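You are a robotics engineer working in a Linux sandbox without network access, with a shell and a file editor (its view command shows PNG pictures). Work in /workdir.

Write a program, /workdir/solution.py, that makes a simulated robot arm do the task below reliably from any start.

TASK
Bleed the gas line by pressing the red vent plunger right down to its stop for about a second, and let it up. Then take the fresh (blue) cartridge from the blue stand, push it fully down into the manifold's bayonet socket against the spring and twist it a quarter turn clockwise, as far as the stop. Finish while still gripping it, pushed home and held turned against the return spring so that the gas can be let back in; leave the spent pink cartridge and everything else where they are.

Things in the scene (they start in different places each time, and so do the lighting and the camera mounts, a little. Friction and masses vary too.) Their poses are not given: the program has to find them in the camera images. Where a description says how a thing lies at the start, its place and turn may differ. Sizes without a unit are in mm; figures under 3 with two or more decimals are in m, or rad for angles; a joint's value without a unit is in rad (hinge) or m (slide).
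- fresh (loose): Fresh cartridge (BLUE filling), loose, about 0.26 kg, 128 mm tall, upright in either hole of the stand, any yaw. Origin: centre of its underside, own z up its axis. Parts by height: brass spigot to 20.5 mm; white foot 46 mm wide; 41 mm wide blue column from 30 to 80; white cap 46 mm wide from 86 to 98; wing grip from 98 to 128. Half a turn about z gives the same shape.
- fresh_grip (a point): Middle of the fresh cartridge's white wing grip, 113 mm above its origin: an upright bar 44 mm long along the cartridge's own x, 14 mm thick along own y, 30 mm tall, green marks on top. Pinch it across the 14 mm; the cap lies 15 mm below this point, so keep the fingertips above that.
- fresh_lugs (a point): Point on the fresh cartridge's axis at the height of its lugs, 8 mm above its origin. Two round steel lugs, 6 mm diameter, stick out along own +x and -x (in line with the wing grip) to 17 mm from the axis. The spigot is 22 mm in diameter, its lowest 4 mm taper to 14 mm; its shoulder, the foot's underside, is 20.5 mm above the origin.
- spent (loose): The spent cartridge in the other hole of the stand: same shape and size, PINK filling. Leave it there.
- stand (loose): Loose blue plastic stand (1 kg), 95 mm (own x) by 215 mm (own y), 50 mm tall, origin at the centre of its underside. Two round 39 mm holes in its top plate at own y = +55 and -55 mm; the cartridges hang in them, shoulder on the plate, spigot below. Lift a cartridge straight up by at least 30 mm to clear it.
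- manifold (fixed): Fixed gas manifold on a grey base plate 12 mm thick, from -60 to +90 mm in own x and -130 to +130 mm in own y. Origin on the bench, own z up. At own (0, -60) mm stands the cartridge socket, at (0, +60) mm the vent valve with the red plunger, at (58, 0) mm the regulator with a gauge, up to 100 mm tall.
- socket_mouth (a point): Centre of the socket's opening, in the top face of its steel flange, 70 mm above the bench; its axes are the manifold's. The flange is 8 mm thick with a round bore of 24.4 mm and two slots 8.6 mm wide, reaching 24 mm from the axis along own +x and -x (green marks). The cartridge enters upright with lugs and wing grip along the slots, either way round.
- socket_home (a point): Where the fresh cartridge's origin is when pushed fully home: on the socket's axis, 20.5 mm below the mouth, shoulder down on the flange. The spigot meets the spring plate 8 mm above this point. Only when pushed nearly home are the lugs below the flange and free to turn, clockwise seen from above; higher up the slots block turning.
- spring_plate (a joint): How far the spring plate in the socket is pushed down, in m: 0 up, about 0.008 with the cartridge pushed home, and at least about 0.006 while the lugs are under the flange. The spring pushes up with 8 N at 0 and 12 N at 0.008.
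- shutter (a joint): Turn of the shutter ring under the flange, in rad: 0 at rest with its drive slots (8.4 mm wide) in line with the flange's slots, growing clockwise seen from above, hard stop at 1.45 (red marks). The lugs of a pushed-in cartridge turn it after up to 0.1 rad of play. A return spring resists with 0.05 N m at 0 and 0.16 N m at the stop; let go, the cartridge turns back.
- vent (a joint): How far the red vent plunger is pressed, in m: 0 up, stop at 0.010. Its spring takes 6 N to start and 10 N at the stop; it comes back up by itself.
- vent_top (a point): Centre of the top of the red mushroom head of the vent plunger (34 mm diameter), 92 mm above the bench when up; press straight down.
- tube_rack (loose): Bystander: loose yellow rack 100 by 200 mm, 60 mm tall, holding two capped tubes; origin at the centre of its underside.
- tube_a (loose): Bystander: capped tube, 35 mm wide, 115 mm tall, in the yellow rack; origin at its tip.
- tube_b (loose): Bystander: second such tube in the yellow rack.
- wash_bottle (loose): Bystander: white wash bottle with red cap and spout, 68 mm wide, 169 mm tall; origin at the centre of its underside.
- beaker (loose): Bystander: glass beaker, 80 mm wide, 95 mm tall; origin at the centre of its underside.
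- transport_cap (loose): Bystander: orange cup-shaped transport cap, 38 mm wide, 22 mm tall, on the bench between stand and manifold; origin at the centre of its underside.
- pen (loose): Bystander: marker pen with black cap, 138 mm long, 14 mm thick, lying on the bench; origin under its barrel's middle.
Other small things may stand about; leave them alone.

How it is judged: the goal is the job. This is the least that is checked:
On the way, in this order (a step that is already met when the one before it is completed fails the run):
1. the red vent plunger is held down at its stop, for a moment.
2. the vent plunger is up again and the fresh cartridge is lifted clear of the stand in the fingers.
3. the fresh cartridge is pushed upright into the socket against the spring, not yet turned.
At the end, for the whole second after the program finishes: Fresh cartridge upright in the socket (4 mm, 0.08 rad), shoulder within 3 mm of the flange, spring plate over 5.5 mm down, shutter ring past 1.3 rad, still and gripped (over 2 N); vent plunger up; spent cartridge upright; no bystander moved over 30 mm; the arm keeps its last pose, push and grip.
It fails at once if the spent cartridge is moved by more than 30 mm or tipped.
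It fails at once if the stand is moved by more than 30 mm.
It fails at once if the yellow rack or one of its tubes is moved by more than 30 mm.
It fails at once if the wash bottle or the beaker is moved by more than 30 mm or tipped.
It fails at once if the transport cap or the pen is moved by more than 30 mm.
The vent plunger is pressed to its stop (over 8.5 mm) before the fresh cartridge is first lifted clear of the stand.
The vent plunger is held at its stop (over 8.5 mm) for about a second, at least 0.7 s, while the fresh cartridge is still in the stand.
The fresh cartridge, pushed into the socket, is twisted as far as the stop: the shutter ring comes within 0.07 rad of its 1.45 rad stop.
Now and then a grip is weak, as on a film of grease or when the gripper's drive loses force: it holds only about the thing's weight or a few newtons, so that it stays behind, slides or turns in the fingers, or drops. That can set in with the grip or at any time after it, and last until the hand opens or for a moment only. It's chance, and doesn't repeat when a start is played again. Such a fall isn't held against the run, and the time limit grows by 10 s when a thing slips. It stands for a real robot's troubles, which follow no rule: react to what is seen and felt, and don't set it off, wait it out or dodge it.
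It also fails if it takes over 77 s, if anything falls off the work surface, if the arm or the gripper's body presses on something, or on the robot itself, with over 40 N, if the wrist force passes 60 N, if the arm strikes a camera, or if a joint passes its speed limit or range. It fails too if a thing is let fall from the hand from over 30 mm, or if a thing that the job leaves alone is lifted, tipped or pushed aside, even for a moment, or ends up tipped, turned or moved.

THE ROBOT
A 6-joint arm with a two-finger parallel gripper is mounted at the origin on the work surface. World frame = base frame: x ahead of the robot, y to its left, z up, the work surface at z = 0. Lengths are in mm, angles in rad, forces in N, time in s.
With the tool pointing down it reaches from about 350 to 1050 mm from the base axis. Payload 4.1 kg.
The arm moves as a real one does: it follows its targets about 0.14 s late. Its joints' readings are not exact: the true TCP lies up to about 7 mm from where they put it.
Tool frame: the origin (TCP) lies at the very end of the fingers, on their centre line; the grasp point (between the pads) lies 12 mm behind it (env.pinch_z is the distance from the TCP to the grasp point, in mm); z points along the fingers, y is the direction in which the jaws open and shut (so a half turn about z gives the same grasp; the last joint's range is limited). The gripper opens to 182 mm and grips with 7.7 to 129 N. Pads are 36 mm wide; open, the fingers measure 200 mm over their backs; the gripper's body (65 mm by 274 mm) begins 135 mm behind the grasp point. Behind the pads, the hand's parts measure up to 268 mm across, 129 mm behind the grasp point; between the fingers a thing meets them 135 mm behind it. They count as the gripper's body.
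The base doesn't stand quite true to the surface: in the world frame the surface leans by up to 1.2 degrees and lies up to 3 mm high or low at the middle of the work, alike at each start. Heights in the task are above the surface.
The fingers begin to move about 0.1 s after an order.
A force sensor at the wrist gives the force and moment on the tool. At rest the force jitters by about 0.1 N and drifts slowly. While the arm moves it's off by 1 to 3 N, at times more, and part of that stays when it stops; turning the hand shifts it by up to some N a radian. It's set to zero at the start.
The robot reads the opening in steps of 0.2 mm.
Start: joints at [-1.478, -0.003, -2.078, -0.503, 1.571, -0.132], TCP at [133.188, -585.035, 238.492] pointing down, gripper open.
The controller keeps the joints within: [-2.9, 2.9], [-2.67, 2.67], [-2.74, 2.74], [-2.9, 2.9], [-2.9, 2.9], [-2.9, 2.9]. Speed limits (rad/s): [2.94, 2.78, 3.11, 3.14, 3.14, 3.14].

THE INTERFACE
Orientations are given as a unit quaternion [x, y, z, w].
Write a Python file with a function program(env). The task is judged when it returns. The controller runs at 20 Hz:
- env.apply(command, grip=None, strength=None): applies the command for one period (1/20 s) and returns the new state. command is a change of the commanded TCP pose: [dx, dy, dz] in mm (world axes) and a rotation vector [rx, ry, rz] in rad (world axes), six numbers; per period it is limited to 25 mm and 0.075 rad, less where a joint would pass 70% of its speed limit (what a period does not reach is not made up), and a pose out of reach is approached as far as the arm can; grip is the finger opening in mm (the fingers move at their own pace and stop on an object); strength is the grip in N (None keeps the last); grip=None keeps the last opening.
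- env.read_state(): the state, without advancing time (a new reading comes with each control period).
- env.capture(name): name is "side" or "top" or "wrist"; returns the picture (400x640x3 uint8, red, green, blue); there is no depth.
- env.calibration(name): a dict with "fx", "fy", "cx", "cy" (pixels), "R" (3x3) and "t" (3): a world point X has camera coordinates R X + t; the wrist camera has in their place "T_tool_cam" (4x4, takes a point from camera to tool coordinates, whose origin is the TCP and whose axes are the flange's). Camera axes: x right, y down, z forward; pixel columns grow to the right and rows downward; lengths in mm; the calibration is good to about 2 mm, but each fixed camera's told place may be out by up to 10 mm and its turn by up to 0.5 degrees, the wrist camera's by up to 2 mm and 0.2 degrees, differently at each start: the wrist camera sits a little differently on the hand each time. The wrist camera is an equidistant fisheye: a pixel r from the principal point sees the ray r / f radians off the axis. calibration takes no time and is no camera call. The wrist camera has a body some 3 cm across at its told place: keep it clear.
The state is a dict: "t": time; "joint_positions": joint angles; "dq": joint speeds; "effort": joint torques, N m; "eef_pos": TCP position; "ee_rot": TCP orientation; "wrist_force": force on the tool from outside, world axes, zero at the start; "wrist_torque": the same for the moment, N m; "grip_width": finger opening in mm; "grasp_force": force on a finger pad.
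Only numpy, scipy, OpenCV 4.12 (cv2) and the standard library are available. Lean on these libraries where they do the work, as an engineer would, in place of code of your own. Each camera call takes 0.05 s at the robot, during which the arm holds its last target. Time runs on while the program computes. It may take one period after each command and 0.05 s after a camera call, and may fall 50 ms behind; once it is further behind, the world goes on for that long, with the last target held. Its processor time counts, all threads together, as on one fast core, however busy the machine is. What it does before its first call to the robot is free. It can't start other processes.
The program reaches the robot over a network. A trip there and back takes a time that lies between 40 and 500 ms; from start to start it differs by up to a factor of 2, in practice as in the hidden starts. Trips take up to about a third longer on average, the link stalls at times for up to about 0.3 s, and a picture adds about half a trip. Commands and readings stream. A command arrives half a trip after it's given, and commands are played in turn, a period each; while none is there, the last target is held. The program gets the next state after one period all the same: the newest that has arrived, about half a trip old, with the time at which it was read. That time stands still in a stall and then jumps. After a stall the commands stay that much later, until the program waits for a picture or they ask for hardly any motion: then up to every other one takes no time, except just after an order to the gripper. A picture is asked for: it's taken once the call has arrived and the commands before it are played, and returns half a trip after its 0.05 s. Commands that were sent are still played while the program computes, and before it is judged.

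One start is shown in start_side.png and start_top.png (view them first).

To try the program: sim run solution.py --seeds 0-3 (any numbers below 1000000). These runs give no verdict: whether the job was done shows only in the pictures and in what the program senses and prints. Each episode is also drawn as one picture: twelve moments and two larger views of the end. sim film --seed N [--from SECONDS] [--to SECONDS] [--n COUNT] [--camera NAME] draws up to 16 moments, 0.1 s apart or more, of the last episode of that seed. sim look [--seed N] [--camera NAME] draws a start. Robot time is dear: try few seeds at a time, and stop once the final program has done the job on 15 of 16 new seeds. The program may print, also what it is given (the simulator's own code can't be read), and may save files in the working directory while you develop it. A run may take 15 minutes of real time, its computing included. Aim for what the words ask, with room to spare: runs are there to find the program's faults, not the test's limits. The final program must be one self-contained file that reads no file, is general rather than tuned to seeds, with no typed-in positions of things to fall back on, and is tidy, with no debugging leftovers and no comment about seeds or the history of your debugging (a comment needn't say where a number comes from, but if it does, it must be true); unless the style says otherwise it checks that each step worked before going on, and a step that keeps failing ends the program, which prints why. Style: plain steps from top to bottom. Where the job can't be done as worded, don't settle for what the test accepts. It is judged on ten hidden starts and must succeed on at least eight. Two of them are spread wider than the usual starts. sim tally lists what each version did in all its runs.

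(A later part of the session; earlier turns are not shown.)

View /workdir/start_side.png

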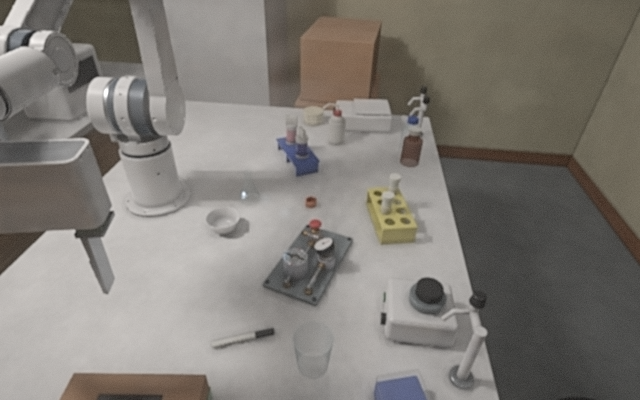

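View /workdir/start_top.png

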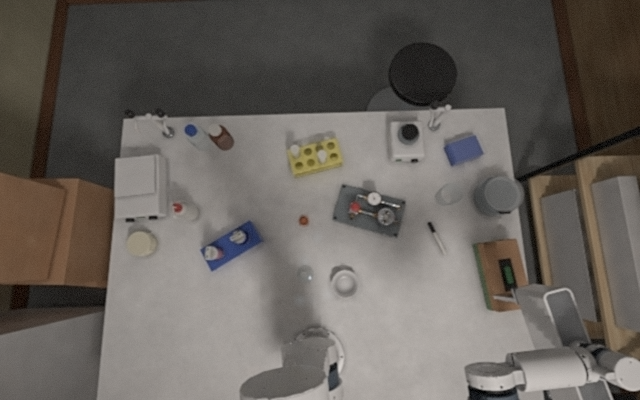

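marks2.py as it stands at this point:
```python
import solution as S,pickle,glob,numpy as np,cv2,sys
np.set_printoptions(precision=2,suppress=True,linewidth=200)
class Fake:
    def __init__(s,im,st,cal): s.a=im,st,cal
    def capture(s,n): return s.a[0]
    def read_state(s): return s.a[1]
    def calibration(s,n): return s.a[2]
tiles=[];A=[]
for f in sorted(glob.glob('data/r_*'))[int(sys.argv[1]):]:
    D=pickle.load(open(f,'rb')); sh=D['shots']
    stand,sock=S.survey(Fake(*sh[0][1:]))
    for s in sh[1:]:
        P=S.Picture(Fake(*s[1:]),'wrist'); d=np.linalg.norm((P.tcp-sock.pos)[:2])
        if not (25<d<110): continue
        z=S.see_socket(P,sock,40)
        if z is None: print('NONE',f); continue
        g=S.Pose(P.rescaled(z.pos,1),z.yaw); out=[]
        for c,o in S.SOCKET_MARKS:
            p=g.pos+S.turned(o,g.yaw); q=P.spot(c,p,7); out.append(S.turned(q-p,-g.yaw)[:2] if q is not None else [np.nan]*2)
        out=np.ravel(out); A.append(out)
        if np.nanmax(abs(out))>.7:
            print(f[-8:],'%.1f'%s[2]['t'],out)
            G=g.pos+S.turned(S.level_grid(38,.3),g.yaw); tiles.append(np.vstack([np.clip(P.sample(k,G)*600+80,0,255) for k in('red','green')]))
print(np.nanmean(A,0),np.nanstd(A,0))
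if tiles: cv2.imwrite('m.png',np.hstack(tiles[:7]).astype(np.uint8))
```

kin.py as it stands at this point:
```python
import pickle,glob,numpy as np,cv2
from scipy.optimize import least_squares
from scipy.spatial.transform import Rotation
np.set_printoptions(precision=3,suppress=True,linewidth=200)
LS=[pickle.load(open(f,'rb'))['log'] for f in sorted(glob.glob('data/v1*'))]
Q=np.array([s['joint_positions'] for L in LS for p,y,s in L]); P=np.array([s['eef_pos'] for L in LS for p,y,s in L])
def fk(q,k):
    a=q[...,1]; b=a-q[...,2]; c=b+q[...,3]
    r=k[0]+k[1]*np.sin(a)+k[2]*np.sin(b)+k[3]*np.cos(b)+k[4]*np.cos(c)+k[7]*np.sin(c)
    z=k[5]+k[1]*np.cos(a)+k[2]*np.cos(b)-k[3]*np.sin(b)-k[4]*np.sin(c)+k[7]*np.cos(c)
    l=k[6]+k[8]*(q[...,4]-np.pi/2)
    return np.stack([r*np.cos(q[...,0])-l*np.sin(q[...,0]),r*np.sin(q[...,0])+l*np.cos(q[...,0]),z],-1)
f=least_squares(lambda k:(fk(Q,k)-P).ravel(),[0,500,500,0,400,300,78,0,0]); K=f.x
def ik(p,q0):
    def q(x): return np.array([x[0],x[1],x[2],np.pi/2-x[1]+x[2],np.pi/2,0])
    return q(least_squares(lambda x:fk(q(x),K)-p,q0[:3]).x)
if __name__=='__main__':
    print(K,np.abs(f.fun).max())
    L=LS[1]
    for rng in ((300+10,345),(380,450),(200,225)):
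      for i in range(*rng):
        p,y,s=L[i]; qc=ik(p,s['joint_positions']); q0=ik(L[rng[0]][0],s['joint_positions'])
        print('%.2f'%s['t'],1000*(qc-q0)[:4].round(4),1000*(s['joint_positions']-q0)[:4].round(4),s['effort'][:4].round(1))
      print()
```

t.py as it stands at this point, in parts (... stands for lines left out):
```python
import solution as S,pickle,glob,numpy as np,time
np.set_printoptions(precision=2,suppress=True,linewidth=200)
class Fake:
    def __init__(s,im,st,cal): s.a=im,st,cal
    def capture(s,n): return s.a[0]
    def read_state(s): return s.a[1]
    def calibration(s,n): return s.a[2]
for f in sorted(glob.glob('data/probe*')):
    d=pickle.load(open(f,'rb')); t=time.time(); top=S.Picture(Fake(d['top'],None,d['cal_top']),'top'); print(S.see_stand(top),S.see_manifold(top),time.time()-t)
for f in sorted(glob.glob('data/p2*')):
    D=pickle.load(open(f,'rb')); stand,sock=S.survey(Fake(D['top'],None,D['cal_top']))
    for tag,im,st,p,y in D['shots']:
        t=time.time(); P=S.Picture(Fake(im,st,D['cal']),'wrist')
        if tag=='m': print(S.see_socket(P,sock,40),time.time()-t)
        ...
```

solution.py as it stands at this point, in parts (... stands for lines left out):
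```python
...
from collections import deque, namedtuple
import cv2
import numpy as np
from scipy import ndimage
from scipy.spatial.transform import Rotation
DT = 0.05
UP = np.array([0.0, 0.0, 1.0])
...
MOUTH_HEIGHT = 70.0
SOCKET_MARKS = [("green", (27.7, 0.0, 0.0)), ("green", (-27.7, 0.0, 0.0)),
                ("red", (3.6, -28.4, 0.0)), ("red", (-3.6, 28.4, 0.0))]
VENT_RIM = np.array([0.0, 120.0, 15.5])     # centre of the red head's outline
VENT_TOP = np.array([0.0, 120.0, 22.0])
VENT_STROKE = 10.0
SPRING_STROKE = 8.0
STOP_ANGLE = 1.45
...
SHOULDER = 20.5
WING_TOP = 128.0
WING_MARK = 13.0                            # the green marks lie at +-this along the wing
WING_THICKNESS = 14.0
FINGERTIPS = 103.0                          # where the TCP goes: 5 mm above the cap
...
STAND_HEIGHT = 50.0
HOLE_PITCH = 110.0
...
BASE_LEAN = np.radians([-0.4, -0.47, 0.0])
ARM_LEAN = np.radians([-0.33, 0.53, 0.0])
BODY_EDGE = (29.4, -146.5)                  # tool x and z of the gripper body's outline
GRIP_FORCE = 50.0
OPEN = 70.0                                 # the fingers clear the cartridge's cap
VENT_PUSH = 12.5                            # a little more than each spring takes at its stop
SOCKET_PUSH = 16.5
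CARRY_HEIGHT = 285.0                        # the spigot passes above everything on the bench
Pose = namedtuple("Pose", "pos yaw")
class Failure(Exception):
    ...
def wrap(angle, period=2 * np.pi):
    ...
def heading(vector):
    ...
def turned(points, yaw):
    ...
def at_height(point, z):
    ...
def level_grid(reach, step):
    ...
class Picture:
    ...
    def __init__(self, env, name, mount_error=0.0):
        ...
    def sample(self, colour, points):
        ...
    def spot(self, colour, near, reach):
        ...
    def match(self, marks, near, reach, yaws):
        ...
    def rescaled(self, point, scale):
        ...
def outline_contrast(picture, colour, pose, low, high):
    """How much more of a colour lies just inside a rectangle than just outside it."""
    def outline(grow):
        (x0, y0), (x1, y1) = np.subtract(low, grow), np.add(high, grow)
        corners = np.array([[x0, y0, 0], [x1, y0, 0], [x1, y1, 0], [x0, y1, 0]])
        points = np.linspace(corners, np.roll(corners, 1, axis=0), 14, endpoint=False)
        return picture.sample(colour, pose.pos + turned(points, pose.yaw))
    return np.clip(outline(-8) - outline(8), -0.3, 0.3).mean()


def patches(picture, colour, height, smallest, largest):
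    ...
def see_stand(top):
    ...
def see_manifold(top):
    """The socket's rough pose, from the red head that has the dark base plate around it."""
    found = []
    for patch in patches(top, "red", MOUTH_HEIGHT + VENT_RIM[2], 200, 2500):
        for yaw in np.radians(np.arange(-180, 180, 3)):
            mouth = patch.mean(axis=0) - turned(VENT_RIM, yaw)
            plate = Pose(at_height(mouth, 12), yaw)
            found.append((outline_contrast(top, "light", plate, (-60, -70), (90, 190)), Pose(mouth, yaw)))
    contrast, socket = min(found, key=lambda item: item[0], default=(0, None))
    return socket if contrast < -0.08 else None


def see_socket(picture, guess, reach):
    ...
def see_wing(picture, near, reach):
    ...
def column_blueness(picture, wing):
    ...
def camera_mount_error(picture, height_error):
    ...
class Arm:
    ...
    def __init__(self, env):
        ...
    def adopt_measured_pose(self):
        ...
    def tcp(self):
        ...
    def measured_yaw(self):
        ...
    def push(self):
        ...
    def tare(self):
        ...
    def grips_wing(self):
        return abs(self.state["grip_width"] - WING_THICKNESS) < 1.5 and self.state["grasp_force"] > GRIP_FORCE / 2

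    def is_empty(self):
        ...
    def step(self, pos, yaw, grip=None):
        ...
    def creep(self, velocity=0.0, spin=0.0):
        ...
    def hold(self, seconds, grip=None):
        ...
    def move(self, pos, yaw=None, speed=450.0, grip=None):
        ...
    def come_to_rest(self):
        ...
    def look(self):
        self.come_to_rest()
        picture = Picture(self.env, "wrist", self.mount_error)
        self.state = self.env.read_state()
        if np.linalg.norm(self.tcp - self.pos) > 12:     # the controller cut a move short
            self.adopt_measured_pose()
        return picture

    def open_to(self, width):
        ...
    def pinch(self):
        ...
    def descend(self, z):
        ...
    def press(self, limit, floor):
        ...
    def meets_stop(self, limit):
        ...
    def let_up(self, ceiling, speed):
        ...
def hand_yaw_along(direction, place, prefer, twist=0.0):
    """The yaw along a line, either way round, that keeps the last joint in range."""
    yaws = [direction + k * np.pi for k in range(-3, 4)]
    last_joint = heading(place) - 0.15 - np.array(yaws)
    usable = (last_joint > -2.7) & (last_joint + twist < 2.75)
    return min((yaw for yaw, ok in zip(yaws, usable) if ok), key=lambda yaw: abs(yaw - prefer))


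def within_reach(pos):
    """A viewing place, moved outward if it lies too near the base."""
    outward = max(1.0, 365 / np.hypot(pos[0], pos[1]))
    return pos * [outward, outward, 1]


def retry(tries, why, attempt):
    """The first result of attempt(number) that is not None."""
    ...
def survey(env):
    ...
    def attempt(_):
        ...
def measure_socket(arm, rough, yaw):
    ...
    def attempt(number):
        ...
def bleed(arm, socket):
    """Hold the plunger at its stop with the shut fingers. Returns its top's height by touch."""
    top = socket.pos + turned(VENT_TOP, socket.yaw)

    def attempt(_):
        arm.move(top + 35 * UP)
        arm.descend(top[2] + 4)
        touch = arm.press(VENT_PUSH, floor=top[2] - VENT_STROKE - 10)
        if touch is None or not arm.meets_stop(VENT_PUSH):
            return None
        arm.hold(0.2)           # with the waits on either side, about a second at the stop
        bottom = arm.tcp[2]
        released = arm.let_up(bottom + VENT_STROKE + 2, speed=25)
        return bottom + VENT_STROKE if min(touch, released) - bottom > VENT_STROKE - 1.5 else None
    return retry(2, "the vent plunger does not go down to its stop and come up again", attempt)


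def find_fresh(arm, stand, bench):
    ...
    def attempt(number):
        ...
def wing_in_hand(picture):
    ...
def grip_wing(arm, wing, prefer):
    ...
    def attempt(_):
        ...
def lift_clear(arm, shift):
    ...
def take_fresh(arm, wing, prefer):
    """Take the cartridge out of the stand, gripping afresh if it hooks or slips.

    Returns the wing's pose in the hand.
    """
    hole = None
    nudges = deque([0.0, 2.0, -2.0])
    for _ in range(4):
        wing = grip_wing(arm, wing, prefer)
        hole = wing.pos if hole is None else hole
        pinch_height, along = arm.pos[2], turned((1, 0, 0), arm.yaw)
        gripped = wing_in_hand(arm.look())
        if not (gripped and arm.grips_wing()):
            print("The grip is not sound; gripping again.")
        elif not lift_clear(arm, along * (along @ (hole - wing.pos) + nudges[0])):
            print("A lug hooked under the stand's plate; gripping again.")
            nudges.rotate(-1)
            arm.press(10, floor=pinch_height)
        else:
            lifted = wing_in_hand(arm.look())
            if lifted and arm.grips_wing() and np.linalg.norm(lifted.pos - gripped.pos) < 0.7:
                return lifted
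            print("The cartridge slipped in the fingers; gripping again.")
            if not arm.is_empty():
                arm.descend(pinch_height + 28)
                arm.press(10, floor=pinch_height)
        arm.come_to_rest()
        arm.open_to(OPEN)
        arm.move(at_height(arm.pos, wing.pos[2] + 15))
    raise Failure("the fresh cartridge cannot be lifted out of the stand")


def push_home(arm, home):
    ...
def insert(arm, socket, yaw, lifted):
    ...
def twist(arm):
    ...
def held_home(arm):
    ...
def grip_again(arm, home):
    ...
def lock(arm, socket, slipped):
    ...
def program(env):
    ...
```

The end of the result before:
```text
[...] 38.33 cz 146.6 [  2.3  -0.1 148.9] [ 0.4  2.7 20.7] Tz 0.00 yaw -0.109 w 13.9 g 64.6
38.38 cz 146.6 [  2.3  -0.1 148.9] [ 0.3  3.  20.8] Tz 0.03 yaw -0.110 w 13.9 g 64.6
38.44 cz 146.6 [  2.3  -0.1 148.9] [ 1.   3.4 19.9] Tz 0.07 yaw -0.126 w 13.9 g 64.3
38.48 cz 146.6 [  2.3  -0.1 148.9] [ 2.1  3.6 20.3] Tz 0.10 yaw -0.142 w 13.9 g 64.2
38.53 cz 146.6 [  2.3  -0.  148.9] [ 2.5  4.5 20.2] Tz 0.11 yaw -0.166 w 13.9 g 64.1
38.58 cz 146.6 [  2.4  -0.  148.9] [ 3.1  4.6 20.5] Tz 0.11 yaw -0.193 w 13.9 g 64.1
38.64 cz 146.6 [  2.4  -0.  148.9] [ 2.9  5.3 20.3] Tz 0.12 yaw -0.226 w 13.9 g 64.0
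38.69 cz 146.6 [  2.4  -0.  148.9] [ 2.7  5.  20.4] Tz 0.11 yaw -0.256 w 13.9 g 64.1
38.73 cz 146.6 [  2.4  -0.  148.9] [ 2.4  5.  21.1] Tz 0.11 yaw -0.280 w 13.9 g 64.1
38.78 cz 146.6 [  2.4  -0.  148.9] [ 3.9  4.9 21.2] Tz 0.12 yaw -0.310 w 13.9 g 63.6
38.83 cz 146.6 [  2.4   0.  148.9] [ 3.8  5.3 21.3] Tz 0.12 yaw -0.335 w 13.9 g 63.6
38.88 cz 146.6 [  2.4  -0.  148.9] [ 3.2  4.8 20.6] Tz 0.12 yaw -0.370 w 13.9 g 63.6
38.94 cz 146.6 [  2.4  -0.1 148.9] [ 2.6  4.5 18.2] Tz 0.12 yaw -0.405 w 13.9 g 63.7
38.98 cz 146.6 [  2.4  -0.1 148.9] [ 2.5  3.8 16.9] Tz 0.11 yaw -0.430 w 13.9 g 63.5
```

```bash
cd /workdir; python3 - <<'E'
s=open('solution.py').read()
s=s.replace("arm.press(10, floor=pinch_height)","arm.press(10, floor=pinch_height - 8)")
s=s.replace('''        return abs(self.state["grip_width"] - WING_THICKNESS) < 1.5 and self.state["grasp_force"] > GRIP_FORCE / 2''','''        return (abs(self.state["grip_width"] - WING_THICKNESS) < 1.5
                and self.state["grasp_force"] > 0.7 * GRIP_FORCE)''')
s=s.replace("deque([0.0, 2.0, -2.0])","deque([0.0, 1.5, -1.5])")
open('solution.py','w').write(s)
E
mkdir -p tops; for s in $(seq 500 539); do p=$(sim look --seed $s --camera top | sed 's/picture: //'); mv $p tops/$s.png; done
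cat > t.py <<'E'
import solution as S,pickle,glob,numpy as np,cv2
from marks2 import Fake
cal=pickle.load(open(sorted(glob.glob('data/probe*'))[0],'rb'))['cal_top']; tiles=[]
for f in sorted(glob.glob('tops/*')):
    im=cv2.imread(f); top=S.Picture(Fake(im[...,::-1],None,cal),'top')
    mis=sorted(round(abs(min(z)-95)+abs(max(z)-215)) for z in (cv2.minAreaRect(p[:,:2].astype(np.float32))[1] for p in S.patches(top,'blue',50,6000,40000)))
    m=S.see_manifold(top); st=S.see_stand(top); sc=[]
    for p in S.patches(top,'red',85.5,200,2500):
        for yaw in np.radians(np.arange(-180,180,3)):
            mo=p.mean(0)-S.turned(S.VENT_RIM,yaw); c=S.outline_contrast(top,'light',S.Pose(S.at_height(mo,12),yaw),(-60,-70),(90,190))
            sc.append((c,np.linalg.norm(mo-m.pos)>25))
    print(f,mis,st.pos[:2].round(),m.pos[:2].round(),'%.2f best %.2f other %.2f'%(m.yaw,min(sc)[0],min(c for c,o in sc if o)))
E
sed -i 's/^for f in sorted(glob.glob(.data\/r_\*.))\[int(sys.argv\[1\]):\]:/for f in (sorted(glob.glob("data\/r_*"))[int(sys.argv[1]):] if __name__=="__main__" else []):/' marks2.py; python3 t.py 2>/dev/null
```

```text
nan nan
tops/500.png [8, 86] [596. 153.] [ 517. -336.] -0.05 best -0.25 other -0.15
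tops/501.png [17, 87] [ 457. -154.] [594. 304.] 0.00 best -0.21 other -0.15
tops/502.png [16, 87] [426. 305.] [ 390. -361.] 0.00 best -0.21 other -0.12
tops/503.png [13, 84] [533. 199.] [ 509. -388.] 0.05 best -0.26 other -0.16
tops/504.png [32, 84] [457. 327.] [ 606. -175.] 0.16 best -0.22 other -0.17
tops/505.png [21, 79] [473. 296.] [ 445. -341.] 0.37 best -0.25 other -0.16
tops/506.png [16, 81] [ 390. -290.] [407. 183.] -0.10 best -0.26 other -0.15
tops/507.png [15, 78] [ 495. -340.] [396. 125.] 0.00 best -0.28 other -0.17
tops/508.png [21, 84] [605. 189.] [ 373. -224.] -0.26 best -0.27 other -0.17
tops/509.png [17, 78] [558. 172.] [ 565. -386.] 0.10 best -0.23 other -0.14
tops/510.png [12] [ 322. -229.] [500. 191.] -0.10 best -0.14 other -0.11
tops/511.png [23, 75] [ 550. -218.] [483.  59.] 0.31 best -0.25 other -0.15
tops/512.png [19, 82] [ 587. -285.] [475. 116.] -0.21 best -0.19 other -0.11
tops/513.png [13, 84] [552. 293.] [ 425. -184.] -0.05 best -0.24 other -0.14
tops/514.png [16, 83] [ 479. -218.] [390.  88.] -0.05 best -0.18 other -0.12
tops/515.png [24, 83] [403. 335.] [ 474. -199.] 0.31 best -0.26 other -0.16
tops/516.png [18, 92] [483. 244.] [ 420. -233.] 0.00 best -0.17 other -0.10
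tops/517.png [30, 74] [385. 324.] [ 517. -196.] -0.26 best -0.25 other -0.17
tops/518.png [18, 87] [ 594. -179.] [472. 300.] 0.16 best -0.21 other -0.14
tops/519.png [1, 101] [ 521. -228.] [437. 116.] 0.00 best -0.27 other -0.16
tops/520.png [12, 90] [ 477. -126.] [457. 193.] -0.10 best -0.24 other -0.14
tops/521.png [15, 85] [483. 145.] [ 522. -183.] -0.26 best -0.24 other -0.16
tops/522.png [22, 110] [472. 275.] [ 574. -206.] -0.21 best -0.19 other -0.15
tops/523.png [19, 96] [333. 336.] [ 487. -284.] 0.10 best -0.16 other -0.11
tops/524.png [23, 77] [470. 267.] [ 422. -347.] -0.16 best -0.26 other -0.18
tops/525.png [23, 78] [395. 219.] [ 560. -334.] -0.26 best -0.25 other -0.17
tops/526.png [7, 87] [ 623. -182.] [426. 161.] 0.26 best -0.18 other -0.11
tops/527.png [31, 80] [460. 356.] [ 578. -132.] 0.00 best -0.24 other -0.19
tops/528.png [8, 80] [ 450. -196.] [577. 202.] -0.21 best -0.21 other -0.13
tops/529.png [10, 82] [ 567. -196.] [425. 226.] -0.16 best -0.30 other -0.19
tops/530.png [12, 92] [468. 292.] [ 421. -298.] 0.05 best -0.26 other -0.15
tops/531.png [18, 85] [ 593. -263.] [416. 167.] 0.21 best -0.26 other -0.17
tops/532.png [8, 106] [ 588. -150.] [452. 207.] 0.26 best -0.17 other -0.15
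tops/533.png [4, 96] [ 364. -326.] [544. 212.] -0.16 best -0.17 other -0.11
tops/534.png [17, 87] [ 600. -152.] [544. 116.] 0.37 best -0.21 other -0.16
tops/535.png [10, 92] [ 547. -131.] [455. 239.] 0.10 best -0.24 other -0.14
tops/536.png [16, 80] [380. 217.] [ 518. -384.] 0.26 best -0.20 other -0.12
tops/537.png [6, 85] [ 535. -209.] [346. 252.] 0.05 best -0.27 other -0.14
tops/538.png [10, 91] [ 549. -296.] [446. 222.] -0.37 best -0.21 other -0.13
tops/539.png [25, 81] [388. 275.] [ 411. -249.] -0.16 best -0.25 other -0.15
```

```bash
cd /workdir; python3 - <<'E'
import cv2,numpy as np
im=[cv2.resize(cv2.imread(f'tops/{s}.png')[110:310,150:470],None,fx=2,fy=2,interpolation=cv2.INTER_CUBIC) for s in (510,532,523,533,516,504)]
cv2.imwrite('m.png',np.vstack([np.hstack(im[:3]),np.hstack(im[3:])]))
from kin import *
for r in (300,320,340,365,400):
    print(r,[ik(np.array([r,0,z]),np.array([0,-.2,-2.4]))[1:4].round(2) for z in (82,122,150,215,285)])
E
```

View /workdir/m.png

```text
300 [array([-0.59, -2.9 , -0.74]), array([-0.77, -2.82, -0.48]), array([-0.84, -2.76, -0.35]), array([-0.92, -2.61, -0.12]), array([-0.93, -2.45,  0.05])]
320 [array([-0.46, -2.86, -0.83]), array([-0.65, -2.79, -0.57]), array([-0.73, -2.74, -0.43]), array([-0.83, -2.6 , -0.2 ]), array([-0.86, -2.44, -0.01])]
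340 [array([-0.36, -2.83, -0.9 ]), array([-0.54, -2.76, -0.65]), array([-0.63, -2.71, -0.51]), array([-0.75, -2.58, -0.26]), array([-0.79, -2.42, -0.06])]
365 [array([-0.26, -2.78, -0.95]), array([-0.43, -2.72, -0.72]), array([-0.52, -2.67, -0.58]), array([-0.65, -2.55, -0.33]), array([-0.7 , -2.4 , -0.13])]
400 [array([-0.14, -2.71, -1.  ]), array([-0.3 , -2.66, -0.79]), array([-0.38, -2.61, -0.66]), array([-0.52, -2.5 , -0.41]), array([-0.59, -2.36, -0.2 ])]
```

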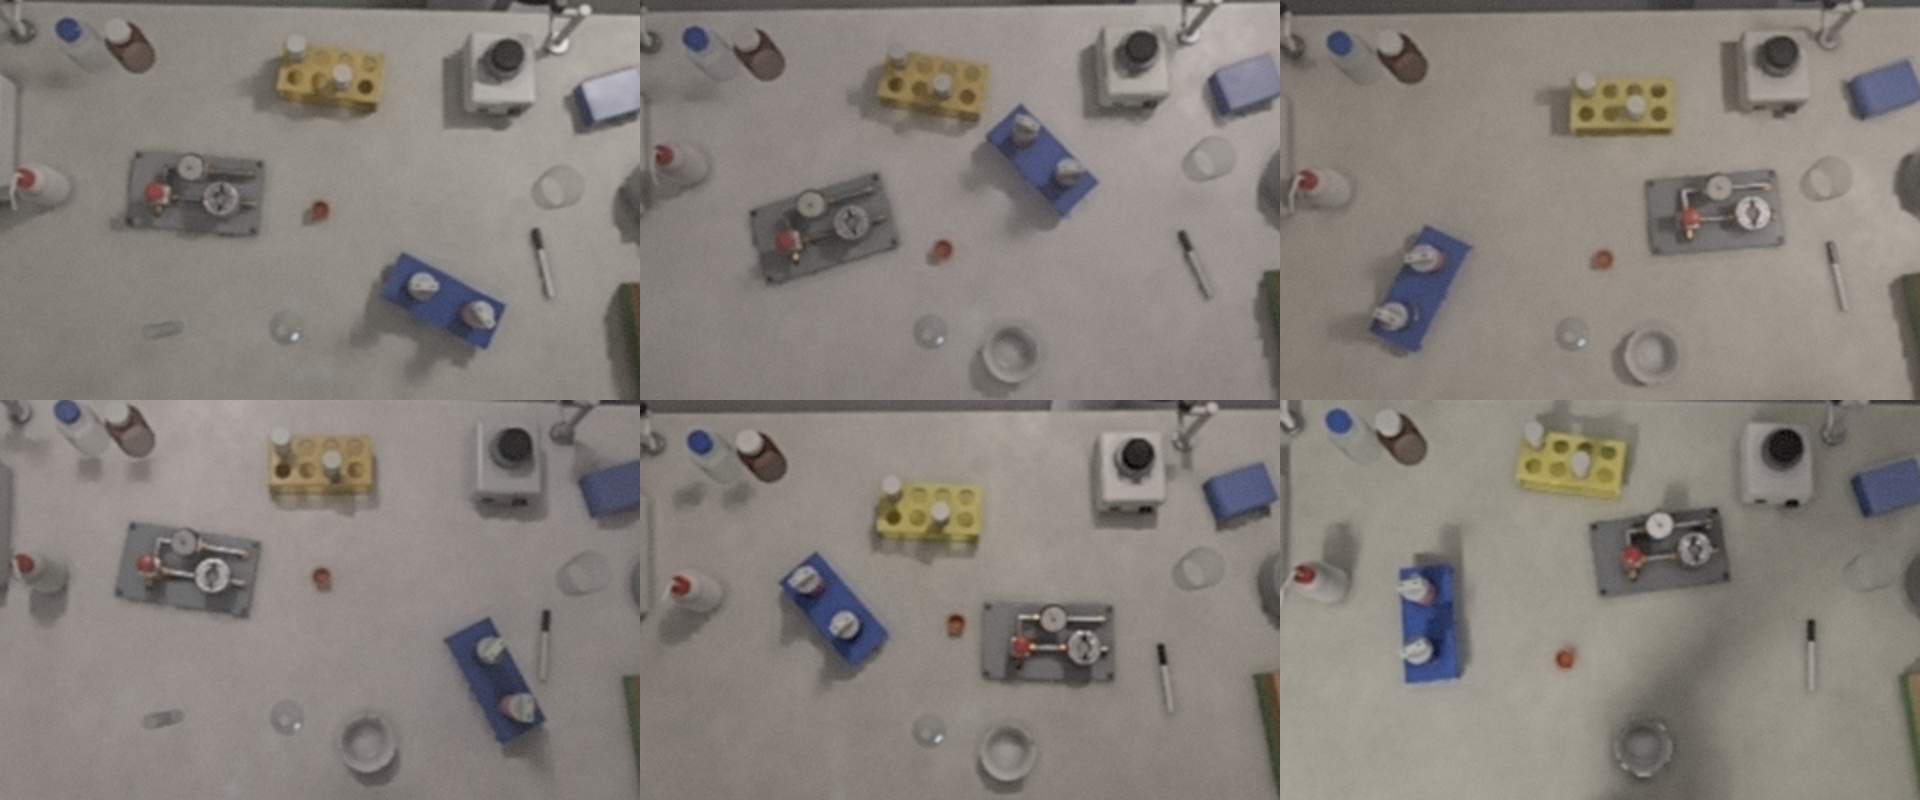

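```bash
cd /workdir; python3 - <<'E'
s=open('solution.py').read()
def rep(a,b):
    global s
    assert s.count(a)==1,a
    s=s.replace(a,b)
rep("-0.3, 0.3).mean()","-0.15, 0.15).mean()"); rep("contrast < -0.08","contrast < -0.05")
rep('''def within_reach(pos):
    """A viewing place, moved outward if it lies too near the base."""
    outward = max(1.0, 365 / np.hypot(pos[0], pos[1]))''','''def within_reach(pos, radius=365):
    """A place, moved outward if it lies so near the base that the elbow cannot fold enough."""
    outward = max(1.0, radius / np.hypot(pos[0], pos[1]))''')
rep("top = socket.pos + turned(VENT_TOP, socket.yaw)","top = within_reach(socket.pos + turned(VENT_TOP, socket.yaw), radius=392)")
rep("self.pos) > 12:     # the","self.pos) > 4.5:    # the")
open('solution.py','w').write(s)
E
sed -i 's/>25))/>60))/' t.py; python3 t.py 2>/dev/null | awk '{print $(NF-2),$NF}' | sort | uniq -c | sort -k2 | head -30
python3 - <<'E'
import pickle,glob,numpy as np
E=[];H=[]
for f in sorted(glob.glob('data/r_*'))[-13:]:
    D=pickle.load(open(f,'rb')); T=np.array([s['t'] for c,g,s in D['log']]); P=np.array([133.15,-584.56,237.77])+np.cumsum([c[:3] for c,g,s in D['log']],0)
    E.append([np.linalg.norm(s[2]['eef_pos']-P[np.searchsorted(T,s[2]['t'])-1]) for s in D['shots'][1:7]])
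    e=[e for e in D['ev'] if e[0]=='bleed'][0]; z=np.array([s['eef_pos'][2] for c,g,s in D['log'][e[1]:e[2]]]); t=T[e[1]:e[2]]
    H.append([np.ptp(t[z<z.min()+d]) for d in (.25,1.5)])
print(np.round(np.max(E,0),1),np.round(H,1).T)
E
cat solution.py
```

```text
      1 -0.11 -0.05
      1 -0.11 -0.06
      1 -0.11 -0.07
      1 -0.12 -0.05
      3 -0.12 -0.06
      3 -0.13 -0.05
      2 -0.13 -0.06
      1 -0.13 -0.07
      2 -0.13 -0.08
      1 -0.14 -0.05
      6 -0.14 -0.06
      5 -0.14 -0.07
      1 -0.14 -0.08
      2 -0.15 -0.05
      9 -0.15 -0.06
      1 -0.15 -0.07
      1 nan nan nan
[2.1 1.5 1.6 1.4 1.7 1.8] [[1.4 1.2 1.3 1.3 1.1 1.2 1.2 1.3 1.2 1.2 1.3 1.1 1.2]
 [2.6 2.3 2.4 2.4 2.3 2.4 2.4 2.5 2.3 2.3 2.4 2.2 2.3]]
"""Bleed the gas line, then fit the fresh cartridge into the manifold's bayonet socket.

The top camera finds the stand and the manifold roughly, the wrist camera measures them
by their coloured marks, and every contact is made slowly against the force sensor.
Units: mm, rad, N, s. The hand is kept square to the bench; "yaw" is the heading of its
x axis, which is the side the wrist camera sits on.
"""
from collections import deque, namedtuple

import cv2
import numpy as np
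from scipy import ndimage
from scipy.spatial.transform import Rotation

DT = 0.05
UP = np.array([0.0, 0.0, 1.0])

# Manifold, in its own axes, from the centre of the socket's mouth.
MOUTH_HEIGHT = 70.0
SOCKET_MARKS = [("green", (27.7, 0.0, 0.0)), ("green", (-27.7, 0.0, 0.0)),
                ("red", (3.6, -28.4, 0.0)), ("red", (-3.6, 28.4, 0.0))]
VENT_RIM = np.array([0.0, 120.0, 15.5])     # centre of the red head's outline
VENT_TOP = np.array([0.0, 120.0, 22.0])
VENT_STROKE = 10.0
SPRING_STROKE = 8.0
STOP_ANGLE = 1.45

# Cartridge, in its own axes, from its origin.
SHOULDER = 20.5
WING_TOP = 128.0
WING_MARK = 13.0                            # the green marks lie at +-this along the wing
WING_THICKNESS = 14.0
FINGERTIPS = 103.0                          # where the TCP goes: 5 mm above the cap

# Stand.
STAND_HEIGHT = 50.0
HOLE_PITCH = 110.0

# The bench's normal as the joints' readings give it, calibrated with the wrist camera:
# one part is fixed in the world (x, y), the other turns with the arm (outward, leftward).
BASE_LEAN = np.radians([-0.4, -0.47, 0.0])
ARM_LEAN = np.radians([-0.33, 0.53, 0.0])
BODY_EDGE = (29.4, -146.5)                  # tool x and z of the gripper body's outline

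GRIP_FORCE = 50.0
OPEN = 70.0                                 # the fingers clear the cartridge's cap
VENT_PUSH = 12.5                            # a little more than each spring takes at its stop
SOCKET_PUSH = 16.5
CARRY_HEIGHT = 285.0                        # the spigot passes above everything on the bench

Pose = namedtuple("Pose", "pos yaw")


class Failure(Exception):
    """A step did not work and the job cannot go on."""


def wrap(angle, period=2 * np.pi):
    return (angle + period / 2) % period - period / 2


def heading(vector):
    return np.arctan2(vector[1], vector[0])


def turned(points, yaw):
    """Points (..., 3) turned about the vertical."""
    return np.asarray(points, float) @ Rotation.from_euler("z", yaw).as_matrix().T


def at_height(point, z):
    return np.array([point[0], point[1], z])


def level_grid(reach, step):
    """A horizontal square of offsets, shaped (rows, columns, 3)."""
    x, y = np.meshgrid(*[np.arange(-reach, reach + step / 2, step)] * 2)
    return np.dstack([x, y, np.zeros_like(x)])


# ---------------------------------------------------------------------------- seeing

class Picture:
    """A camera picture whose colours can be looked up at world points."""

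    def __init__(self, env, name, mount_error=0.0):
        image = env.capture(name)
        cal = env.calibration(name)
        self.focal = np.array([cal["fx"], cal["fy"]])
        self.centre = np.array([cal["cx"], cal["cy"]])
        self.fisheye = name == "wrist"
        if self.fisheye:
            state = env.read_state()
            self.tcp = np.array(state["eef_pos"])
            self.tool = Rotation.from_quat(state["ee_rot"]).as_matrix()
            self.axes = self.tool @ cal["T_tool_cam"][:3, :3]
            self.eye = self.tcp + self.tool @ (cal["T_tool_cam"][:3, 3] - mount_error)
        else:
            self.axes = cal["R"].T
            self.eye = -cal["R"].T @ cal["t"]
        image = cv2.GaussianBlur(image.astype(np.float32), (0, 0), 0.8)
        few = image[::8, ::8] + 1
        cast = np.median(few / few.mean(axis=2, keepdims=True), axis=(0, 1))    # most things are grey
        r, g, b = cv2.split(image / cast)
        light = (r + g + b) / 3 + 15        # dividing by it takes out the shading
        self.maps = {"light": np.log(light),
                     "red": (r - g - np.abs(g - b)) / light,
                     "green": (g - np.maximum(r, b)) / light,
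                     "blue": (b - np.maximum(r, g)) / light}

    def sample(self, colour, points):
        ray = (points - self.eye) @ self.axes
        side = np.hypot(ray[..., 0], ray[..., 1]) + 1e-9
        scale = np.arctan2(side, ray[..., 2]) / side if self.fisheye else 1 / ray[..., 2]
        pixels = (self.centre + self.focal * ray[..., :2] * scale[..., None]).astype(np.float32)
        values = cv2.remap(self.maps[colour], pixels.reshape(-1, points.shape[-2], 2), None,
                           cv2.INTER_LINEAR, borderMode=cv2.BORDER_REPLICATE)
        return values.reshape(points.shape[:-1])

    def spot(self, colour, near, reach):
        """Centre of the coloured spot in the level plane through `near`, or None."""
        points = near + level_grid(reach, reach / 24)
        value = self.sample(colour, points)
        value -= np.percentile(value, 40)
        if value.max() < 0.05:
            return None
        weight = np.clip(value / value.max() - 0.35, 0, 0.3)
        labels, _ = ndimage.label(weight)
        weight *= labels == labels.flat[value.argmax()]
        return np.average(points.reshape(-1, 3), axis=0, weights=weight.ravel())

    def match(self, marks, near, reach, yaws):
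        """The level pose near `near` at which all (colour, offset) marks show best."""
        points = near + level_grid(reach, 1.5)
        scores = np.array([sum(np.sqrt(self.sample(colour, points + turned(offset, yaw)).clip(0, 0.3))
                               for colour, offset in marks) for yaw in yaws])
        k, row, column = np.unravel_index(scores.argmax(), scores.shape)
        return Pose(points[row, column], yaws[k])

    def rescaled(self, point, scale):
        """A point moved along its line of sight."""
        return self.eye + scale * (point - self.eye)


def outline_contrast(picture, colour, pose, low, high):
    """How much more of a colour lies just inside a rectangle than just outside it."""
    def outline(grow):
        (x0, y0), (x1, y1) = np.subtract(low, grow), np.add(high, grow)
        corners = np.array([[x0, y0, 0], [x1, y0, 0], [x1, y1, 0], [x0, y1, 0]])
        points = np.linspace(corners, np.roll(corners, 1, axis=0), 14, endpoint=False)
        return picture.sample(colour, pose.pos + turned(points, pose.yaw))
    return np.clip(outline(-8) - outline(8), -0.15, 0.15).mean()


def patches(picture, colour, height, smallest, largest):
    """Points (n, 3) of each patch of a colour in the work area whose area is in range."""
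    step = 3.0
    points = np.array([600.0, 0.0, height]) + level_grid(650, step)
    labels, count = ndimage.label(picture.sample(colour, points) > 0.15)
    areas = np.bincount(labels.ravel()) * step ** 2
    return [points[labels == k] for k in range(1, count + 1) if smallest < areas[k] < largest]


def see_stand(top):
    """The blue patch that is most like the stand's top plate."""
    found = []
    for patch in patches(top, "blue", STAND_HEIGHT, 6000, 40000):
        centre, size, degrees = cv2.minAreaRect(patch[:, :2].astype(np.float32))
        yaw = np.radians(degrees) + (np.pi / 2 if size[0] > size[1] else 0)
        misfit = abs(min(size) - 95) + abs(max(size) - 215)
        found.append((misfit, Pose(at_height(centre, STAND_HEIGHT), yaw)))
    misfit, stand = min(found, key=lambda item: item[0], default=(np.inf, None))
    return stand if misfit < 70 else None


def see_manifold(top):
    """The socket's rough pose, from the red head that has the dark base plate around it."""
    found = []
    for patch in patches(top, "red", MOUTH_HEIGHT + VENT_RIM[2], 200, 2500):
        for yaw in np.radians(np.arange(-180, 180, 3)):
            mouth = patch.mean(axis=0) - turned(VENT_RIM, yaw)
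            plate = Pose(at_height(mouth, 12), yaw)
            found.append((outline_contrast(top, "light", plate, (-60, -70), (90, 190)), Pose(mouth, yaw)))
    contrast, socket = min(found, key=lambda item: item[0], default=(0, None))
    return socket if contrast < -0.05 else None


def see_socket(picture, guess, reach):
    """The socket's pose from its four marks and the red head, or None."""
    rough = picture.match(SOCKET_MARKS + [("red", VENT_RIM)], guess.pos, reach,
                          guess.yaw + np.radians(np.arange(-9, 10, 1.5)))
    vent = picture.spot("red", rough.pos + turned(VENT_RIM, rough.yaw), 36)
    marks = [(picture.spot(colour, rough.pos + turned(offset, rough.yaw), 7), offset, colour)
             for colour, offset in SOCKET_MARKS]
    marks = [mark for mark in marks if mark[0] is not None]
    if vent is None or len(marks) < 3:
        return None
    # A mark is a radial stroke, sharp only across: the red ones fix x, the green ones y.
    weights = np.array([(1, 0.05, 1) if colour == "red" else (0.05, 1, 1) for _, _, colour in marks])
    yaw = rough.yaw
    for _ in range(3):
        centres = np.array([turned(seen, -yaw) - offset for seen, offset, _ in marks])
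        centre = np.average(centres, axis=0, weights=weights)
        mouth = turned(centre, yaw)
        yaw = heading(vent - mouth) - np.pi / 2
    scale = VENT_RIM[1] / np.linalg.norm((vent - mouth)[:2])
    if np.abs(weights * (centres - centre)).max() > 1.5 or abs(scale - 1) > 0.06:
        return None
    return Pose(picture.rescaled(mouth, scale), yaw)


def see_wing(picture, near, reach):
    """The pose of a wing grip's top from its two green marks, or None."""
    marks = [("green", (side * WING_MARK, 0, 0)) for side in (1, -1)]
    rough = picture.match(marks, near, reach, np.radians(np.arange(0, 180, 7.5)))
    ends = [picture.spot(colour, rough.pos + turned(offset, rough.yaw), 10) for colour, offset in marks]
    if any(end is None for end in ends) or abs(np.linalg.norm(ends[0] - ends[1]) - 2 * WING_MARK) > 3:
        return None
    return Pose((ends[0] + ends[1]) / 2, heading(ends[0] - ends[1]))


def column_blueness(picture, wing):
    """Blue minus red on the side of a cartridge's column that faces the camera."""
    facing = heading(picture.eye - wing.pos)
    points = np.array([[wing.pos + turned((20.5, 0, z - WING_TOP), facing + a)
                        for z in (42, 50, 58)] for a in (-0.4, 0, 0.4)])
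    return np.mean(picture.sample("blue", points) - picture.sample("red", points))


def camera_mount_error(picture, height_error):
    """How far the wrist camera's told place is out, in the tool frame.

    Its height error is known by touch. The error along the pads, which would put the pinch
    off the cartridge's axis, shows in where the edge of the gripper's body appears.
    """
    shifts = np.arange(-4, 4, 0.1)
    x, y = np.meshgrid(BODY_EDGE[0] + shifts, np.arange(-85.0, 65.0, 2.0))
    points = np.dstack([x, y, np.full_like(x, BODY_EDGE[1] - height_error)])
    light = picture.sample("light", picture.tcp + points @ picture.tool.T)
    contrast = np.abs(ndimage.gaussian_filter1d(light, 2, axis=1, order=1)).mean(axis=0)
    return np.array([shifts[contrast.argmax()], 0.0, -height_error])


# ---------------------------------------------------------------------------- moving

class Arm:
    """Keeps the commanded pose, moves it smoothly and feels for contact."""

    def __init__(self, env):
        self.env = env
        self.state = env.read_state()
        self.vertical_forces = deque([0.0], maxlen=4)
        self.force_zero = 0.0
        self.mount_error = 0.0      # of the wrist camera
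        self.backlog = 0            # periods to pause so that a stalled link catches up
        self.yaw = self.state["joint_positions"][0] - self.state["joint_positions"][5]
        self.adopt_measured_pose()

    def adopt_measured_pose(self):
        self.pos, self.yaw = self.tcp, self.measured_yaw
        self.rot = Rotation.from_quat(self.state["ee_rot"])

    @property
    def tcp(self):
        return np.array(self.state["eef_pos"])

    @property
    def measured_yaw(self):
        return self.yaw + wrap(heading(Rotation.from_quat(self.state["ee_rot"]).apply([1, 0, 0])) - self.yaw)

    @property
    def push(self):
        """The upward force on the hand since the last tare."""
        return self.vertical_forces[-1] - self.force_zero

    def tare(self):
        self.force_zero = np.mean(self.vertical_forces)

    def grips_wing(self):
        return (abs(self.state["grip_width"] - WING_THICKNESS) < 1.5
                and self.state["grasp_force"] > 0.7 * GRIP_FORCE)

    def is_empty(self):
        return self.state["grip_width"] < WING_THICKNESS / 2

    def step(self, pos, yaw, grip=None):
        lean = BASE_LEAN + turned(ARM_LEAN, heading(pos))
        rot = Rotation.from_rotvec(np.cross(UP, lean)) * Rotation.from_euler("xz", [np.pi, yaw])
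        before = self.state["t"]
        self.state = self.env.apply(np.r_[pos - self.pos, (rot * self.rot.inv()).as_rotvec()],
                                    grip=grip, strength=GRIP_FORCE)
        self.pos, self.rot, self.yaw = np.array(pos), rot, yaw
        self.vertical_forces.append(self.state["wrist_force"][2])
        self.backlog = self.backlog + 2 if self.state["t"] == before else max(self.backlog - 1, 0)

    def creep(self, velocity=0.0, spin=0.0):
        """One period of a move made by feel. It pauses while the readings are stale."""
        seconds = DT if self.backlog <= 2 else 0.0
        self.step(self.pos + seconds * velocity, self.yaw + seconds * spin)

    def hold(self, seconds, grip=None):
        """Keep the pose until the readings have run on for that long."""
        until = self.state["t"] + seconds
        while self.state["t"] < until:
            self.step(self.pos, self.yaw, grip)

    def move(self, pos, yaw=None, speed=450.0, grip=None):
        """Go to a pose, swinging round the base rather than cutting across it."""
        start, goal = [np.array([np.hypot(p[0], p[1]), heading(p), p[2], y])
                       for p, y in ((self.pos, self.yaw), (pos, self.yaw if yaw is None else yaw))]
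        out, swing, rise, turn = goal - start
        length = np.linalg.norm([out, swing * max(start[0], goal[0]), rise])
        seconds = max(np.pi / 2 * max(length / speed, abs(turn) / 1.4, abs(turn - swing) / 1.9),
                      np.sqrt(length / 240), 0.2)
        count = int(np.ceil(seconds / DT))
        for share in 0.5 - 0.5 * np.cos(np.pi * np.arange(1, count + 1) / count):
            radius, azimuth, z, hand = start + share * (goal - start)
            self.step(turned((radius, 0, z), azimuth), hand, grip)

    def come_to_rest(self):
        self.hold(0.25)
        for _ in range(30):
            if np.abs(self.state["dq"]).max() < 0.015:
                break
            self.step(self.pos, self.yaw)

    def look(self):
        self.come_to_rest()
        picture = Picture(self.env, "wrist", self.mount_error)
        self.state = self.env.read_state()
        if np.linalg.norm(self.tcp - self.pos) > 4.5:    # the controller cut a move short
            self.adopt_measured_pose()
        return picture

    def open_to(self, width):
        for _ in range(40):
            self.step(self.pos, self.yaw, grip=width)
            if self.state["grip_width"] > width - 2:
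                return
        raise Failure("the fingers do not open")

    def pinch(self):
        for _ in range(25):
            self.step(self.pos, self.yaw, grip=0)
            if self.grips_wing():
                break

    def descend(self, z):
        """Go down to a height and arrive still creeping, ready to press.

        A joint that stops or reverses sticks for some millimetres and takes the TCP off
        its line, so a contact is always made at the end of one unbroken descent.
        """
        speed = 0.0
        while self.pos[2] > z:
            speed = min(speed + 15, 70, 7 + 4 * (self.pos[2] - z))
            self.creep(-speed * UP)
        self.tare()

    def press(self, limit, floor):
        """Go down, ever slower as the force nears `limit`. Returns the height of the first touch."""
        touch = None
        while self.push < limit and self.pos[2] > floor:
            self.creep(-np.clip(0.7 * (limit - self.push) - 1, 1.2, 7.0) * UP)
            if touch is None and self.push > 3.5:
                touch = self.tcp[2]
        return touch

    def meets_stop(self, limit):
        """After a press: whether the force runs on past the limit, as it does on something hard."""
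        for _ in range(16):
            self.hold(0.4)
            if self.push > limit + 1.5:
                return True
            self.step(self.pos - 0.5 * UP, self.yaw)
        return False

    def let_up(self, ceiling, speed):
        """Rise until a spring no longer pushes on the hand. Returns the height reached."""
        while self.push > 3.5 and self.tcp[2] < ceiling and self.pos[2] < ceiling + 12:
            self.creep(speed * UP)
        return self.tcp[2]


def hand_yaw_along(direction, place, prefer, twist=0.0):
    """The yaw along a line, either way round, that keeps the last joint in range."""
    yaws = [direction + k * np.pi for k in range(-3, 4)]
    last_joint = heading(place) - 0.15 - np.array(yaws)
    usable = (last_joint > -2.7) & (last_joint + twist < 2.75)
    return min((yaw for yaw, ok in zip(yaws, usable) if ok), key=lambda yaw: abs(yaw - prefer))


def within_reach(pos, radius=365):
    """A place, moved outward if it lies so near the base that the elbow cannot fold enough."""
    outward = max(1.0, radius / np.hypot(pos[0], pos[1]))
    return pos * [outward, outward, 1]


def retry(tries, why, attempt):
    """The first result of attempt(number) that is not None."""
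    for number in range(tries):
        result = attempt(number)
        if result is not None:
            return result
    raise Failure(why)


# ---------------------------------------------------------------------------- the steps

def survey(env):
    """Rough poses of the stand and the socket."""
    def attempt(_):
        top = Picture(env, "top")
        stand, socket = see_stand(top), see_manifold(top)
        return (stand, socket) if stand and socket else None
    return retry(3, "the top camera does not show both the stand and the manifold", attempt)


def measure_socket(arm, rough, yaw):
    """The socket's pose from close by, and the picture it was found in."""
    def attempt(number):
        place = rough.pos + turned((-45 - 10 * number, 0, 0), yaw) + turned((0, 50, 80), rough.yaw)
        arm.move(within_reach(place), yaw)
        picture = arm.look()
        socket = see_socket(picture, rough, 40)
        return (socket, picture) if socket else None

    arm.move(within_reach(at_height(rough.pos + turned((-45, 0, 0), yaw), 240)), yaw, grip=0)
    return retry(3, "the socket's marks cannot be seen", attempt)


def bleed(arm, socket):
    """Hold the plunger at its stop with the shut fingers. Returns its top's height by touch."""
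    top = within_reach(socket.pos + turned(VENT_TOP, socket.yaw), radius=392)

    def attempt(_):
        arm.move(top + 35 * UP)
        arm.descend(top[2] + 4)
        touch = arm.press(VENT_PUSH, floor=top[2] - VENT_STROKE - 10)
        if touch is None or not arm.meets_stop(VENT_PUSH):
            return None
        arm.hold(0.2)           # with the waits on either side, about a second at the stop
        bottom = arm.tcp[2]
        released = arm.let_up(bottom + VENT_STROKE + 2, speed=25)
        return bottom + VENT_STROKE if min(touch, released) - bottom > VENT_STROKE - 1.5 else None
    return retry(2, "the vent plunger does not go down to its stop and come up again", attempt)


def find_fresh(arm, stand, bench):
    """The pose of the top of the blue cartridge's wing grip."""
    yaw = hand_yaw_along(stand.yaw, stand.pos, prefer=arm.yaw)
    wing_height = bench + STAND_HEIGHT - SHOULDER + WING_TOP

    def attempt(number):
        arm.move(at_height(stand.pos + turned((10, 0, 0), yaw), wing_height + 55 + 20 * number), yaw, grip=165)
        picture = arm.look()
        wings = [see_wing(picture, at_height(stand.pos + turned((0, side * HOLE_PITCH / 2, 0), yaw), wing_height), 36)
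                 for side in (1, -1)]
        if None in wings:
            return None
        scale = HOLE_PITCH / np.linalg.norm(wings[0].pos - wings[1].pos)
        wings = [Pose(picture.rescaled(wing.pos, scale), wing.yaw) for wing in wings]
        blueness = [column_blueness(picture, wing) for wing in wings]
        if abs(scale - 1) > 0.06 or abs(blueness[0] - blueness[1]) < 0.15:
            return None
        return wings[int(np.argmax(blueness))]

    arm.move(at_height(arm.pos, wing_height + 55))
    return retry(3, "the fresh cartridge cannot be told in the stand", attempt)


def wing_in_hand(picture):
    """The held wing's pose in the tool frame, or None if it is not between the fingers."""
    wing = see_wing(picture, picture.tcp + (WING_TOP - FINGERTIPS) * UP, 9)
    if wing is None:
        return None
    return Pose((wing.pos - picture.tcp) @ picture.tool, wrap(wing.yaw - heading(picture.tool[:, 0]), np.pi))


def grip_wing(arm, wing, prefer):
    """Measure the cartridge from just above it and pinch its wing. Returns the wing's pose."""
    def attempt(_):
        arm.move(wing.pos + 15 * UP, hand_yaw_along(wing.yaw, wing.pos, prefer), grip=OPEN)
        return see_wing(arm.look(), wing.pos, 15)

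    wing = retry(2, "the fresh cartridge is not standing in its hole any more", attempt)
    yaw = arm.yaw + wrap(wing.yaw - arm.yaw, np.pi)
    pinch = wing.pos - (WING_TOP - FINGERTIPS) * UP
    if abs(yaw - arm.yaw) > 0.2 or np.linalg.norm((pinch - arm.pos)[:2]) > 5:
        arm.move(at_height(pinch, arm.pos[2]), yaw)
    # Arriving from below takes up the joints' friction, so that the lift starts straight.
    arm.move(pinch - 12 * UP, yaw, speed=130)
    arm.move(pinch, speed=22)
    arm.come_to_rest()
    arm.tare()
    arm.pinch()
    return wing


def lift_clear(arm, shift):
    """Lift the cartridge out of its hole. False if a lug hooks under the stand's plate."""
    start = arm.pos[2]
    while arm.pos[2] < start + 16:
        if arm.push < -7:
            return False
        arm.creep(10 * (UP + (shift / 3 if arm.pos[2] < start + 3 else 0)))
    arm.move(arm.pos + 24 * UP, speed=60)
    return True


def take_fresh(arm, wing, prefer):
    """Take the cartridge out of the stand, gripping afresh if it hooks or slips.

    Returns the wing's pose in the hand.
    """
    hole = None
    nudges = deque([0.0, 1.5, -1.5])
    for _ in range(4):
        wing = grip_wing(arm, wing, prefer)
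        hole = wing.pos if hole is None else hole
        pinch_height, along = arm.pos[2], turned((1, 0, 0), arm.yaw)
        gripped = wing_in_hand(arm.look())
        if not (gripped and arm.grips_wing()):
            print("The grip is not sound; gripping again.")
        elif not lift_clear(arm, along * (along @ (hole - wing.pos) + nudges[0])):
            print("A lug hooked under the stand's plate; gripping again.")
            nudges.rotate(-1)
            arm.press(10, floor=pinch_height - 8)
        else:
            lifted = wing_in_hand(arm.look())
            if lifted and arm.grips_wing() and np.linalg.norm(lifted.pos - gripped.pos) < 0.7:
                return lifted
            print("The cartridge slipped in the fingers; gripping again.")
            if not arm.is_empty():
                arm.descend(pinch_height + 28)
                arm.press(10, floor=pinch_height - 8)
        arm.come_to_rest()
        arm.open_to(OPEN)
        arm.move(at_height(arm.pos, wing.pos[2] + 15))
    raise Failure("the fresh cartridge cannot be lifted out of the stand")


def push_home(arm, home):
    """Push the cartridge down to a stop. Returns how far below `home` the TCP has come."""
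    arm.press(SOCKET_PUSH, floor=home - 14)
    if not arm.meets_stop(SOCKET_PUSH):
        raise Failure("the cartridge meets no stop in the socket")
    return home - arm.tcp[2]


def insert(arm, socket, yaw, lifted):
    """Carry the cartridge over, line it up and push it home.

    Returns how far the fingers slid down the wing on the way in, or None if it fell.
    """
    home = socket.pos[2] - SHOULDER + FINGERTIPS
    views = [within_reach(at_height(socket.pos + turned((-48, aside, 0), yaw), home + SHOULDER + 40))
             for aside in (0, 25, -25)]
    arm.move(at_height(arm.pos, CARRY_HEIGHT))
    arm.move(at_height(views[0], CARRY_HEIGHT), yaw)
    for view in views:
        arm.move(view, yaw)
        picture = arm.look()
        if arm.is_empty():
            return None
        seen, held = see_socket(picture, socket, 9), wing_in_hand(picture)
        if not (seen and held):
            continue
        # The camera looks past the wing at a slant, so a wing that has slid down seems shifted.
        eye = (picture.eye - picture.tcp) @ picture.tool
        wing = eye + (held.pos - eye) * (lifted.pos[0] - eye[0]) / (held.pos[0] - eye[0])
        slid = max(wing[2] - lifted.pos[2], 0.0)
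        spigot = picture.tool @ (wing + (0, 0, WING_TOP))
        yaw += wrap(seen.yaw - held.yaw - yaw, np.pi)
        arm.move(at_height(seen.pos - spigot, view[2] + slid), yaw)
        arm.descend(home + slid + SHOULDER + 2)
        deeper = push_home(arm, home)
        if deeper + slid > -5.5:
            return deeper
        print("The cartridge caught on the flange; lining it up again.")
        arm.move(at_height(arm.pos, view[2] + slid), speed=60)
    raise Failure("the cartridge cannot be lined up with the socket")


def twist(arm):
    """Turn clockwise until the torque jumps. True if that was at the shutter's stop."""
    start = arm.yaw
    zero = arm.state["wrist_torque"][2]
    running = deque([0.0], maxlen=8)
    while start - arm.yaw < STOP_ANGLE + 0.3 and arm.grips_wing():
        torque = arm.state["wrist_torque"][2] - zero
        near_stop = start - arm.yaw > STOP_ANGLE
        if not near_stop:
            running.append(torque)
        if torque > (np.mean(running) + 0.3 if near_stop else 0.9):
            arm.hold(0.3)
            return start - arm.measured_yaw > STOP_ANGLE
        if arm.push > 32:       # binding in the bore drives the shoulder onto the flange
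            arm.creep(6 * UP)
        else:
            arm.creep(spin=-0.12 if near_stop else -0.6)
    return False


def held_home(arm):
    """Restore the push after the twist, and check that the cartridge has not slipped."""
    height = arm.tcp[2]
    arm.press(SOCKET_PUSH - 1.5, floor=height - 4)
    held = wing_in_hand(arm.look())
    return bool(held) and abs(held.yaw) < 0.06 and arm.grips_wing() and arm.push > SOCKET_PUSH - 4


def grip_again(arm, home):
    """Let go of the wing and pinch it anew.

    Left free on the spring the cartridge would lean or jump out, so meanwhile the
    fingertips hold it home by its cap, which also squares its shoulder on the flange.
    """
    arm.open_to(WING_THICKNESS + 7)
    arm.hold(0.2)
    if push_home(arm, home) < 3:
        raise Failure("the cartridge is stuck on its way into the socket")
    arm.pinch()


def lock(arm, socket, slipped):
    """Twist to the stop and stay there; after a slip, turn back and grip afresh first."""
    home = socket.pos[2] - SHOULDER + FINGERTIPS
    entry_yaw = arm.yaw
    for _ in range(3):
        if slipped:
            print("The cartridge is not held soundly; gripping again.")
            arm.move(arm.pos, entry_yaw)
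            arm.come_to_rest()
            grip_again(arm, home)
        if twist(arm) and held_home(arm):
            return
        slipped = True
    raise Failure("the cartridge cannot be held turned to the stop")


def program(env):
    arm = Arm(env)
    try:
        # 1. Find the stand and the manifold.
        stand, socket = survey(env)
        yaw = hand_yaw_along(socket.yaw, socket.pos, prefer=heading(socket.pos), twist=STOP_ANGLE + 0.2)
        socket, picture = measure_socket(arm, socket, yaw)

        # 2. Bleed the line. The touch also serves to calibrate the wrist camera.
        mouth_height = bleed(arm, socket) - VENT_TOP[2]
        arm.mount_error = camera_mount_error(picture, socket.pos[2] - mouth_height)
        socket = Pose(at_height(socket.pos, mouth_height), socket.yaw)

        # 3. Take the blue cartridge and push it into the socket.
        wing = find_fresh(arm, stand, bench=mouth_height - MOUTH_HEIGHT)
        for _ in range(2):
            lifted = take_fresh(arm, wing, prefer=yaw)
            slide = insert(arm, socket, yaw, lifted)
            if slide is not None:
                break
            print("The cartridge fell out of the fingers; looking for it in the stand.")
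        else:
            raise Failure("the cartridge keeps falling out of the fingers")

        # 4. Twist it to the stop and keep holding it.
        lock(arm, socket, slipped=slide > 3)
        print("Done: the fresh cartridge is held pushed home and turned to the stop.")
    except Failure as why:
        print(f"Stopped: {why}.")
```

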